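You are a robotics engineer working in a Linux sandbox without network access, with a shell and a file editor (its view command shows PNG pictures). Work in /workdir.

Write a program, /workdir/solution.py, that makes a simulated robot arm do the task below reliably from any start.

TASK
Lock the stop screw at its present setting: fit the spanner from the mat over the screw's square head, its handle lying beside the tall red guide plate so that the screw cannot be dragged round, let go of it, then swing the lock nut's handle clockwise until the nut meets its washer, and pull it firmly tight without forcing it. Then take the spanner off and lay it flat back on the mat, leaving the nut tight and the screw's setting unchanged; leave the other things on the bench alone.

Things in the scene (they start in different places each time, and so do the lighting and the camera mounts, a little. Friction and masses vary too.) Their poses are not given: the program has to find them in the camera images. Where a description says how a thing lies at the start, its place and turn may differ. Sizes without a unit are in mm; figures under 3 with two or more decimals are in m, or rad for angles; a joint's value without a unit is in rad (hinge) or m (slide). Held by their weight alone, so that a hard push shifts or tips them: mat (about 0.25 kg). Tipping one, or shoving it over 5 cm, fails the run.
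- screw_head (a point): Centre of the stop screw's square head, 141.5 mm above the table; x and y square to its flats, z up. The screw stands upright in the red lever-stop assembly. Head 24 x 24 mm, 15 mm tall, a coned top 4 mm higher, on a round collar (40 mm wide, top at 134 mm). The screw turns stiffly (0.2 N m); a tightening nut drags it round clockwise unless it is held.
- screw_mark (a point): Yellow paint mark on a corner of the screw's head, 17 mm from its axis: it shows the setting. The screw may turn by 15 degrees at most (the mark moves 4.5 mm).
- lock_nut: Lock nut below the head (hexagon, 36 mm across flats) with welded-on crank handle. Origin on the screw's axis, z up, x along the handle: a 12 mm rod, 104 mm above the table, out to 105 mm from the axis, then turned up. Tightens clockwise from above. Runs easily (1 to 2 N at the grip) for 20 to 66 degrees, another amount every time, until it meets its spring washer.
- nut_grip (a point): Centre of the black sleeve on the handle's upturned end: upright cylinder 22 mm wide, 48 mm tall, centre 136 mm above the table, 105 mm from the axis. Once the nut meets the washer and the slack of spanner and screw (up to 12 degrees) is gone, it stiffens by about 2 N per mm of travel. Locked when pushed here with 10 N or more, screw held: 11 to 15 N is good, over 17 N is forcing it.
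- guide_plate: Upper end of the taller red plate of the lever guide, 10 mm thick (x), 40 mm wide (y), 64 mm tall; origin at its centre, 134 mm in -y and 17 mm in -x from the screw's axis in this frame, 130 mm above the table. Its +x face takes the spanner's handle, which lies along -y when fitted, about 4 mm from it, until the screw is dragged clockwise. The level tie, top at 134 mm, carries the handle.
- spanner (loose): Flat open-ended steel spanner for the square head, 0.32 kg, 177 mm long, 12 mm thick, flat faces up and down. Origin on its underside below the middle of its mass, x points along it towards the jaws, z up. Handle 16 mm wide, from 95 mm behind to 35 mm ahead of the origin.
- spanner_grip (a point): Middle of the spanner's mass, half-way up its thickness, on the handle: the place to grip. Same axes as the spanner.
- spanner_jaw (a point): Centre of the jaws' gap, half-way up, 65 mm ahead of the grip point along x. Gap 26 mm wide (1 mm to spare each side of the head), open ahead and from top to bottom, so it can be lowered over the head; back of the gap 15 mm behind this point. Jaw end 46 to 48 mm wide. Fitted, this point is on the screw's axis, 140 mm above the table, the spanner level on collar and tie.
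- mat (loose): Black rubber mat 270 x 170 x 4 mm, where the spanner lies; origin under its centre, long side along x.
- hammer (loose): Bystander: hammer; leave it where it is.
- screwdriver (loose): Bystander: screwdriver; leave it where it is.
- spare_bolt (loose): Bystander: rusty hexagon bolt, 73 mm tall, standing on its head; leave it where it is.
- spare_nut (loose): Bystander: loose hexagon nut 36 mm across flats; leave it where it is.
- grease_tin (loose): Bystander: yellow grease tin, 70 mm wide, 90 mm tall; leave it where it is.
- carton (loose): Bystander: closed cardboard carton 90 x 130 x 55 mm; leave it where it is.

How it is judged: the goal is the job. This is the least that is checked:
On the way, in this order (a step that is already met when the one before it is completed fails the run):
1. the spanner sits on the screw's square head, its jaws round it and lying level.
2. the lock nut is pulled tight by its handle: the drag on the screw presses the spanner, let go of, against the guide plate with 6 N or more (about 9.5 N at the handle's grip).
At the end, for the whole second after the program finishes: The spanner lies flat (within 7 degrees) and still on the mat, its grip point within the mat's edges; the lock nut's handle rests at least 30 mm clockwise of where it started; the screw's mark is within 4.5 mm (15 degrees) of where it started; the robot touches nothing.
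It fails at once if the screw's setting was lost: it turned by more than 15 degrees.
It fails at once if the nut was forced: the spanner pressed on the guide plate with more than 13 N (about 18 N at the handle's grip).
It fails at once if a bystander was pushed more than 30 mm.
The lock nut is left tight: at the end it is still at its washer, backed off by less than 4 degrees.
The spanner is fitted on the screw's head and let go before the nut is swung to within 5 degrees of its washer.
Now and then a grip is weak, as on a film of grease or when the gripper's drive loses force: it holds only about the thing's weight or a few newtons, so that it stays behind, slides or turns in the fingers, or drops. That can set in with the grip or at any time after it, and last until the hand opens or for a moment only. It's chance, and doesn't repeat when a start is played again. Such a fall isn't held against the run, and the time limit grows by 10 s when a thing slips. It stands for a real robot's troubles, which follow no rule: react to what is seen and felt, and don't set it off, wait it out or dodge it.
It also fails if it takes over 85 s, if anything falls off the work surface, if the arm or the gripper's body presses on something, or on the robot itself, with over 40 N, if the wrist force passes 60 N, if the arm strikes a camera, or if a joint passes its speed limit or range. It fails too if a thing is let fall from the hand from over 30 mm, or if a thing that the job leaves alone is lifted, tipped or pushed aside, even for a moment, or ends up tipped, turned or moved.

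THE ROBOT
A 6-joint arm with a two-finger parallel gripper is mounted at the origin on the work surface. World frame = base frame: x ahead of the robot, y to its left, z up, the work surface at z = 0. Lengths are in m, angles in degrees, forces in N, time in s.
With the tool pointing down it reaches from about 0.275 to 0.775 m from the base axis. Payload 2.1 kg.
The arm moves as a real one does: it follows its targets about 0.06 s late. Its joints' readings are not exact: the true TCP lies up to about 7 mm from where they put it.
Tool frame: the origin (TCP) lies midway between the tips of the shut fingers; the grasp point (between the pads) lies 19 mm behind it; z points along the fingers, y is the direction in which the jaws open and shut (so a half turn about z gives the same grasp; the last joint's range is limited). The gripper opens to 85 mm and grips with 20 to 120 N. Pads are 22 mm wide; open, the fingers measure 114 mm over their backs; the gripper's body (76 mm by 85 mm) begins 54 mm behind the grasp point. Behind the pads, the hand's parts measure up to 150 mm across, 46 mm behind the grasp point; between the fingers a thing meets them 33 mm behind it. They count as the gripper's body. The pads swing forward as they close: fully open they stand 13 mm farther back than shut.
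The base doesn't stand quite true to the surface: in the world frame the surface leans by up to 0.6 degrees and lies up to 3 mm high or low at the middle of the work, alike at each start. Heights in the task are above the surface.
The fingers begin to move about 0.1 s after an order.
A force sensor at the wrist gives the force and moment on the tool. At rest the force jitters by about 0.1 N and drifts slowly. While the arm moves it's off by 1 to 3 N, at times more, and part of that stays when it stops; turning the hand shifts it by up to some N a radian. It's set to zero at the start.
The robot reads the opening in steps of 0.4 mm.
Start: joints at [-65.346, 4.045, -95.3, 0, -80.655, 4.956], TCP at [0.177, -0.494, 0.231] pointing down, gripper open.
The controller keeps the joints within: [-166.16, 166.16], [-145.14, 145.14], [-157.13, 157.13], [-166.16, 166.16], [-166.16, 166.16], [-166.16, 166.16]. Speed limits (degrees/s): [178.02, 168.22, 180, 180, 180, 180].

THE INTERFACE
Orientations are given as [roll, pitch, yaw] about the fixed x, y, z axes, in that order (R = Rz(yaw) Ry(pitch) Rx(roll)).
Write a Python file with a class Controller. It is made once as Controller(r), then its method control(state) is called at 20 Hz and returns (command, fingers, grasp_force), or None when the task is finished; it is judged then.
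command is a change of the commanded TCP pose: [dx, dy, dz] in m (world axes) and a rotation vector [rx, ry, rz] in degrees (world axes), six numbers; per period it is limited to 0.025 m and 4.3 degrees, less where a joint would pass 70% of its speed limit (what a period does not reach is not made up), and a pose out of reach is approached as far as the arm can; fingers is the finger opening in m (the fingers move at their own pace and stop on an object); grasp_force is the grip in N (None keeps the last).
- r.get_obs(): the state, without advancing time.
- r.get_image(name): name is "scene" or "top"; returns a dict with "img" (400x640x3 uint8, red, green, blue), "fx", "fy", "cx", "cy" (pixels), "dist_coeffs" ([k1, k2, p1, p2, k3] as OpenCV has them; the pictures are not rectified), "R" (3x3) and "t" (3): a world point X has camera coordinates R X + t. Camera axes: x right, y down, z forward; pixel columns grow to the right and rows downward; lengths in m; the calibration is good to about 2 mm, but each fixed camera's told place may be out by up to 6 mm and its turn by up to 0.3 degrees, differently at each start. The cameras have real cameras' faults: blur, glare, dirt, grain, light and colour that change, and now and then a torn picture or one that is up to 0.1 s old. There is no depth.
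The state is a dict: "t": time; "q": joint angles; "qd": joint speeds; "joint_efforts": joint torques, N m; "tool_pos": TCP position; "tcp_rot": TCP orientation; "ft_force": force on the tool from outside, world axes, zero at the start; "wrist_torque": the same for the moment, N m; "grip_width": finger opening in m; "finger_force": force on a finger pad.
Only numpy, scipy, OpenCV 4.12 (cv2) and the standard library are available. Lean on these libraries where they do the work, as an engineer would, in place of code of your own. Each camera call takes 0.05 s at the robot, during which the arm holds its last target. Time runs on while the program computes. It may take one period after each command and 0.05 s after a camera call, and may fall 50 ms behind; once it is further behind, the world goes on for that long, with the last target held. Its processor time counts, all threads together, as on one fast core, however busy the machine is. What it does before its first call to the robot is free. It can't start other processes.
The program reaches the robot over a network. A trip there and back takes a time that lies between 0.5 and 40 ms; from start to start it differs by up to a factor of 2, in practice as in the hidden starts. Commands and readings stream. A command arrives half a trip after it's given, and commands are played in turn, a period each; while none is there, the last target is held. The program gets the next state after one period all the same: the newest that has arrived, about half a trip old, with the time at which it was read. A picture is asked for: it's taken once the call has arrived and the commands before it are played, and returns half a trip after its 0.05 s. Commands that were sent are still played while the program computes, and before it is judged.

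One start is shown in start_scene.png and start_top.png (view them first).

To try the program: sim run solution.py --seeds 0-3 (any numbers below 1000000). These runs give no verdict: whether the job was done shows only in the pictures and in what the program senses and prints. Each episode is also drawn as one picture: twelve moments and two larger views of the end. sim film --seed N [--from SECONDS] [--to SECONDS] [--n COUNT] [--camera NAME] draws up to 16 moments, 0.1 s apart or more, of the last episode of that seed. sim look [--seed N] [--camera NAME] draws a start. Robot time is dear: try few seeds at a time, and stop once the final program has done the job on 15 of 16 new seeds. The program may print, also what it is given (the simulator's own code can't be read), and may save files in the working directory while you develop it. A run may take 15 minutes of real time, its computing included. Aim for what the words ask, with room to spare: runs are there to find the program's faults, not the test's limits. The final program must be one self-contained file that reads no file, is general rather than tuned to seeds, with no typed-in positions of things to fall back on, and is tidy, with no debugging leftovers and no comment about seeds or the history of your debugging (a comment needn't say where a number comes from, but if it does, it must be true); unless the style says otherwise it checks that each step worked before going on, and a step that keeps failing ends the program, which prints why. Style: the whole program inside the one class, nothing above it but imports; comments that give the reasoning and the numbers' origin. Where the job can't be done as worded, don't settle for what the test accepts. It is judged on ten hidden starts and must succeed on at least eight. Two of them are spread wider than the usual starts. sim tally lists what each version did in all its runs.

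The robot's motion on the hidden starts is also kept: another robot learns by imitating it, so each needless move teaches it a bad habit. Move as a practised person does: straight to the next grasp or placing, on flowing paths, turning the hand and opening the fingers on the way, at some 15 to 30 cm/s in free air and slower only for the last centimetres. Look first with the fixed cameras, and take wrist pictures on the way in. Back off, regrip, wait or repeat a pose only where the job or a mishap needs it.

View /workdir/start_scene.png

View /workdir/start_top.png

```bash
cd /workdir; ls -la; sim --help; sim run --help; sim look --help; sim film --help; nproc; python3 -c "import cv2,scipy,numpy;print(cv2.__version__,scipy.__version__,numpy.__version__)"
```

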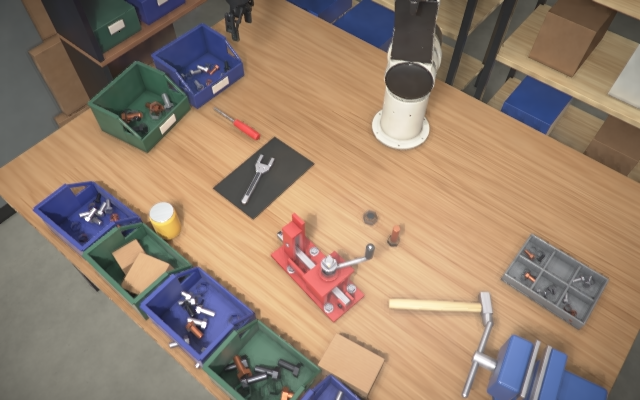

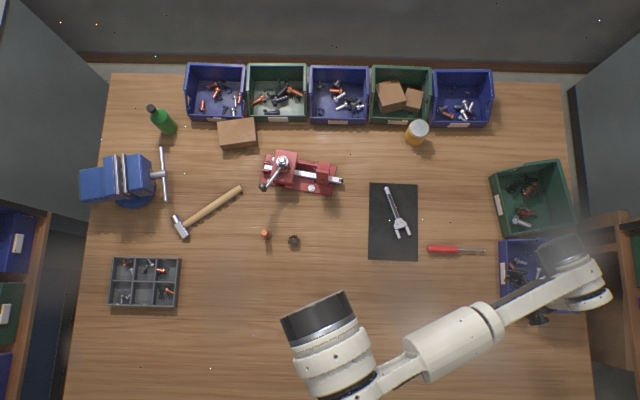

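```text
total 676
drwxr-xr-x  3 agent agent   4096 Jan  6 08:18 .
drwxr-xr-x 23 root  root    4096 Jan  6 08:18 ..
drwxr-xr-x  2 agent agent   4096 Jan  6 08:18 pics
-rw-r--r--  1 agent agent 349464 Jan  1  1970 start_scene.png
-rw-r--r--  1 agent agent 324650 Jan  1  1970 start_top.png
usage: sim [-h] {run,look,film,tally} ...

positional arguments:
  {run,look,film,tally}

options:
  -h, --help            show this help message and exit
usage: sim run [-h] [--seeds SEEDS] [--film] program

positional arguments:
  program

options:
  -h, --help     show this help message and exit
  --seeds SEEDS
  --film
usage: sim look [-h] [--seed SEED] [--camera CAMERA]

options:
  -h, --help       show this help message and exit
  --seed SEED
  --camera CAMERA
usage: sim film [-h] [--seed SEED] [--from START] [--to STOP] [--n N]
                [--camera CAMERA]

options:
  -h, --help       show this help message and exit
  --seed SEED
  --from START
  --to STOP
  --n N
  --camera CAMERA
4
4.12.0 1.16.1 2.3.5
```

```bash
cd /workdir; mkdir -p data; cat > cap.py <<'E'
import numpy as np, pickle, os, time
class Controller:
    def __init__(s,r):
        s.r=r
    def control(s,st):
        out={'st':st,'top':[], 'scene':[]}
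        for i in range(4):
            for n in ('top','scene'):
                out[n].append(s.r.get_image(n))
        k=len(os.listdir('/workdir/data'))
        fn='/workdir/data/c%d.pkl'%(time.time_ns())
        pickle.dump(out,open(fn,'wb'))
        print(fn, st)
        for n in ('top','scene'):
            print({k:v for k,v in out[n][0].items() if k!='img'})
        return None
E
time sim run cap.py --seeds 0-3; ls pics data
```

```text
seed 0: ran (1.71 s)
  peaks (forces smoothed over 0.04 s; joint_speed as a share of its limit): {'wrist_N': 0.02, 'joint_speed': 0.0}
  printed:
    /workdir/data/c1799223571240679170.pkl {'t': 0.0, 'q': array([-6.53463697e+01,  4.04634679e+00, -9.53245668e+01,  4.21618455e-03,
           -8.06556755e+01,  4.95455947e+00]), 'qd': array([ 0.02844243, -0.05139229, -0.08630987, -0.0637427 , -0.10935223,
           -0.02101606]), 'joint_efforts': array([-4.89249661e-02, -2.80796715e+01,  2.13623842e+01, -7.87838110e-01,
            4.30052250e-03,  3.84301991e-03]), 'tool_pos': array([ 0.17691564, -0.49410204,  0.23104546]), 'tcp_rot': array([-1.79998152e+02,  2.68491155e-02, -7.03016142e+01]), 'ft_force': array([0., 0., 0.]), 'wrist_torque': array([-9.03299393e-05, -1.27097110e-03,  7.68823639e-04]), 'finger_force': 0.0, 'grip_width': 0.08536}
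    {'fx': 392.7, 'fy': 392.06, 'cx': 324.58, 'cy': 202.39, 'dist_coeffs': array([-5.397e-02,  6.045e-02, -7.000e-05,  4.300e-04, -1.970e-02]), 'R': array([[-0.0233145 , -0.99972735, -0.00128746],
           [-0.9753652 ,  0.02302889, -0.21939098],
           [ 0.21936081, -0.00385925, -0.97563617]]), 't': array([0.01037111, 0.4874276 , 1.25517043])}
    {'fx': 513.8888888888889, 'fy': 513.8888888888889, 'cx': 319.5, 'cy': 199.5, 'dist_coeffs': array([0., 0., 0., 0., 0.]), 'R': array([[-0.63489155,  0.77258939,  0.00428534],
           [ 0.64441235,  0.53260283, -0.54869568],
           [-0.42619884, -0.34560073, -0.83601118]]), 't': array([ 0.27776874, -0.24942653,  1.6753096 ])}
seed 1: ran (1.72 s)
  peaks (forces smoothed over 0.04 s; joint_speed as a share of its limit): {'wrist_N': 0.02, 'joint_speed': 0.0}
  printed:
    /workdir/data/c1799223571107542675.pkl {'t': 0.0, 'q': array([-6.53456612e+01,  4.04699609e+00, -9.53255549e+01,  3.51095093e-03,
           -8.06554754e+01,  4.95643349e+00]), 'qd': array([-0.02960383, -0.01047372, -0.0739296 , -0.03230125,  0.05217241,
            0.052225  ]), 'joint_efforts': array([-4.68797238e-02, -2.80920391e+01,  2.13670522e+01, -7.86437469e-01,
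            1.47226218e-02,  8.85330404e-03]), 'tool_pos': array([ 0.1769155 , -0.49409565,  0.2310316 ]), 'tcp_rot': array([-1.79998970e+02,  2.82209025e-02, -7.03026653e+01]), 'ft_force': array([0., 0., 0.]), 'wrist_torque': array([0.01473128, 0.00982029, 0.00555091]), 'finger_force': 0.0, 'grip_width': 0.08536}
    {'fx': 392.7, 'fy': 392.06, 'cx': 324.58, 'cy': 202.39, 'dist_coeffs': array([-5.397e-02,  6.045e-02, -7.000e-05,  4.300e-04, -1.970e-02]), 'R': array([[-3.76604060e-02, -9.99251716e-01, -8.81484819e-03],
           [-9.73336540e-01,  3.86782047e-02, -2.26097271e-01],
           [ 2.26269029e-01,  6.48988018e-05, -9.74064845e-01]]), 't': array([0.03337614, 0.48310764, 1.27609528])}
    {'fx': 513.8888888888889, 'fy': 513.8888888888889, 'cx': 319.5, 'cy': 199.5, 'dist_coeffs': array([0., 0., 0., 0., 0.]), 'R': array([[-0.60901996,  0.793152  ,  0.0021439 ],
           [ 0.66225694,  0.50999624, -0.54892585],
           [-0.43647501, -0.33288699, -0.8358683 ]]), 't': array([ 0.26194169, -0.26870017,  1.64170025])}
seed 2: ran (1.71 s)
  peaks (forces smoothed over 0.04 s; joint_speed as a share of its limit): {'wrist_N': 0.02, 'joint_speed': 0.0}
  printed:
    /workdir/data/c1799223571077502473.pkl {'t': 0.0, 'q': array([-6.53447076e+01,  4.04702034e+00, -9.53250992e+01,  4.15011505e-03,
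           -8.06562462e+01,  4.95700190e+00]), 'qd': array([-0.04007141, -0.06288142,  0.05112804,  0.00147787,  0.01149978,
           -0.08273732]), 'joint_efforts': array([-4.88910845e-02, -2.81003527e+01,  2.13620156e+01, -7.88026129e-01,
            5.15631667e-03, -6.72335068e-03]), 'tool_pos': array([ 0.17692644, -0.49409008,  0.23103475]), 'tcp_rot': array([-1.79998372e+02,  2.86135449e-02, -7.03023838e+01]), 'ft_force': array([0., 0., 0.]), 'wrist_torque': array([-0.00022614,  0.00214013,  0.00161386]), 'finger_force': 0.0, 'grip_width': 0.08536}
    {'fx': 392.7, 'fy': 392.06, 'cx': 324.58, 'cy': 202.39, 'dist_coeffs': array([-5.397e-02,  6.045e-02, -7.000e-05,  4.300e-04, -1.970e-02]), 'R': array([[-0.09071352, -0.99587171,  0.00325527],
           [-0.97068787,  0.08768806, -0.22377636],
           [ 0.2225671 , -0.02345939, -0.97463508]]), 't': array([0.04460547, 0.48955127, 1.28094279])}
    {'fx': 513.8888888888889, 'fy': 513.8888888888889, 'cx': 319.5, 'cy': 199.5, 'dist_coeffs': array([0., 0., 0., 0., 0.]), 'R': array([[-0.62575546,  0.77985801, -0.01586141],
           [ 0.65299525,  0.51262212, -0.55750854],
           [-0.42664659, -0.35922144, -0.83001967]]), 't': array([ 0.29708844, -0.26107492,  1.67369723])}
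seed 3: ran (1.72 s)
  peaks (forces smoothed over 0.04 s; joint_speed as a share of its limit): {'wrist_N': 0.02, 'joint_speed': 0.0}
  printed:
    /workdir/data/c1799223571165300996.pkl {'t': 0.0, 'q': array([-6.53453947e+01,  4.04689286e+00, -9.53258069e+01,  4.06959909e-03,
           -8.06545218e+01,  4.95606017e+00]), 'qd': array([-0.05389499,  0.01666907,  0.00693564,  0.01818692, -0.05594412,
           -0.06302534]), 'joint_efforts': array([-5.67848873e-02, -2.81143204e+01,  2.13598909e+01, -7.77444979e-01,
            9.60691292e-03, -1.28208634e-03]), 'tool_pos': array([ 0.17692213, -0.49409681,  0.23102983]), 'tcp_rot': array([-1.79998351e+02,  2.74667006e-02, -7.03021162e+01]), 'ft_force': array([0., 0., 0.]), 'wrist_torque': array([-0.01159712,  0.00181643,  0.00884077]), 'finger_force': 0.0, 'grip_width': 0.08536}
    {'fx': 392.7, 'fy': 392.06, 'cx': 324.58, 'cy': 202.39, 'dist_coeffs': array([-5.397e-02,  6.045e-02, -7.000e-05,  4.300e-04, -1.970e-02]), 'R': array([[ 0.02301861, -0.99972886, -0.00351315],
           [-0.98049647, -0.02188944, -0.19531392],
           [ 0.19518406,  0.00794048, -0.98073448]]), 't': array([0.01474726, 0.46885946, 1.29209979])}
    {'fx': 513.8888888888889, 'fy': 513.8888888888889, 'cx': 319.5, 'cy': 199.5, 'dist_coeffs': array([0., 0., 0., 0., 0.]), 'R': array([[-0.62456408,  0.78092523, -0.0086888 ],
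           [ 0.65361881,  0.51659376, -0.55309433],
           [-0.42743674, -0.35112201, -0.83307333]]), 't': array([ 0.29790231, -0.26005312,  1.66959674])}
4 run
data:
c1799223571077502473.pkl
c1799223571107542675.pkl
c1799223571165300996.pkl
c1799223571240679170.pkl

pics:

real	0m8.142s
user	0m0.032s
sys	0m0.008s
```

```bash
cd /workdir; mv data/c1799223571240679170.pkl data/s0.pkl; mv data/c1799223571107542675.pkl data/s1.pkl; mv data/c1799223571077502473.pkl data/s2.pkl; mv data/c1799223571165300996.pkl data/s3.pkl
cat > v1.py <<'E'
import pickle,cv2,numpy as np
rows=[]
for s in range(4):
    d=pickle.load(open(f'data/s{s}.pkl','rb'))
    rows.append(np.hstack([d['top'][0]['img'],d['scene'][0]['img']]))
cv2.imwrite('a.png',np.vstack(rows)[...,::-1])
E
python3 v1.py; ls -R pics . | head -30; sim tally
```

View /workdir/a.png

```text
.:
a.png
cap.py
data
pics
start_scene.png
start_top.png
v1.py

./data:
s0.pkl
s1.pkl
s2.pkl
s3.pkl

./pics:

pics:
version 1, cap.py: 4 runs, on seeds 0-3; peak wrist force 0 N, highest fall 0 mm, largest shift of a thing to be left alone 0 mm
The program as it stands hasn't run.
```

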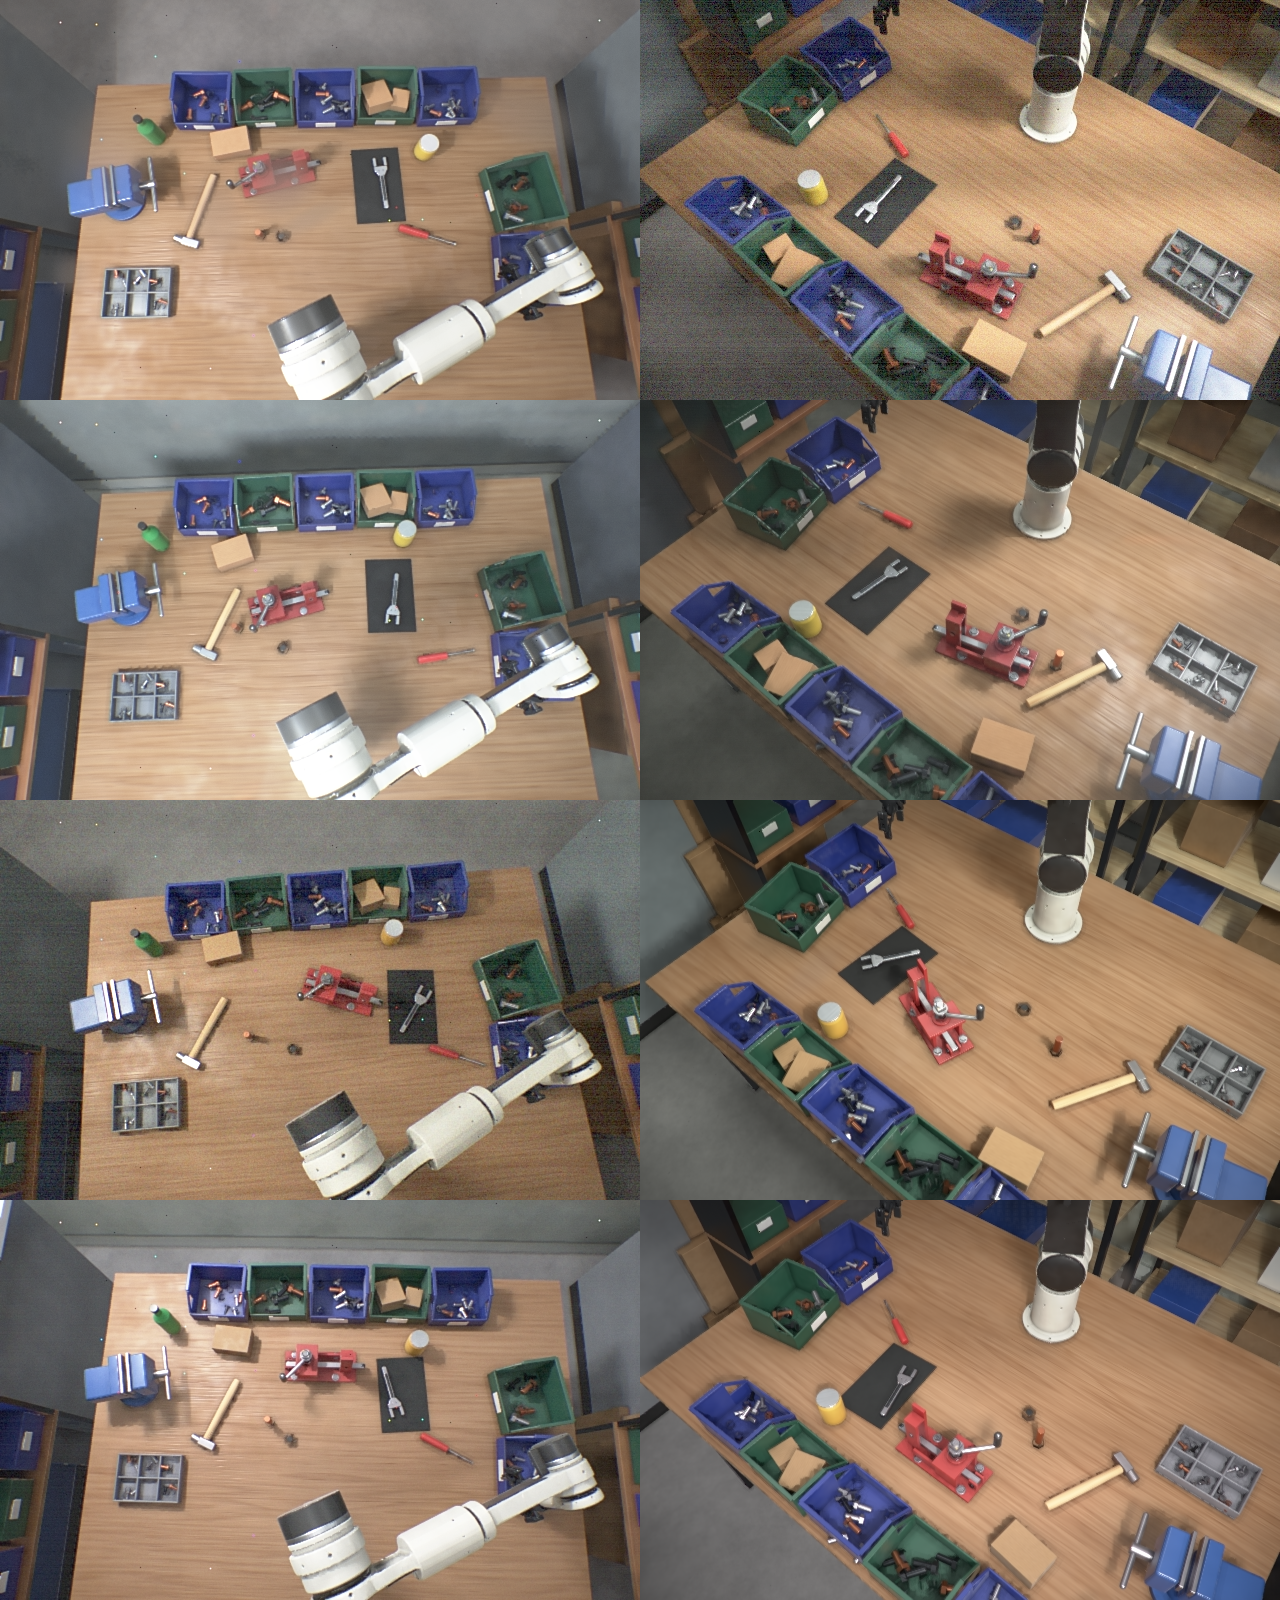

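```bash
cd /workdir; cat > v2.py <<'E'
import pickle,cv2,numpy as np
C={0:[(275,172),(335,275)],1:[(287,203),(348,243)],2:[(340,190),(300,212)],3:[(322,165),(308,252)]}
rows=[]
for s in range(4):
    d=pickle.load(open(f'data/s{s}.pkl','rb'))
    r=[]
    for n,(x,y) in zip(('top','scene'),C[s]):
        im=np.mean([k['img'] for k in d[n]],0).astype(np.uint8)
        r.append(cv2.resize(im[y-55:y+55,x-65:x+65],None,fx=7,fy=7,interpolation=cv2.INTER_CUBIC))
    rows.append(np.hstack(r))
cv2.imwrite('a.png',np.vstack(rows[:2])[...,::-1])
cv2.imwrite('b.png',np.vstack(rows[2:])[...,::-1])
E
python3 v2.py
```

View /workdir/a.png

View /workdir/b.png

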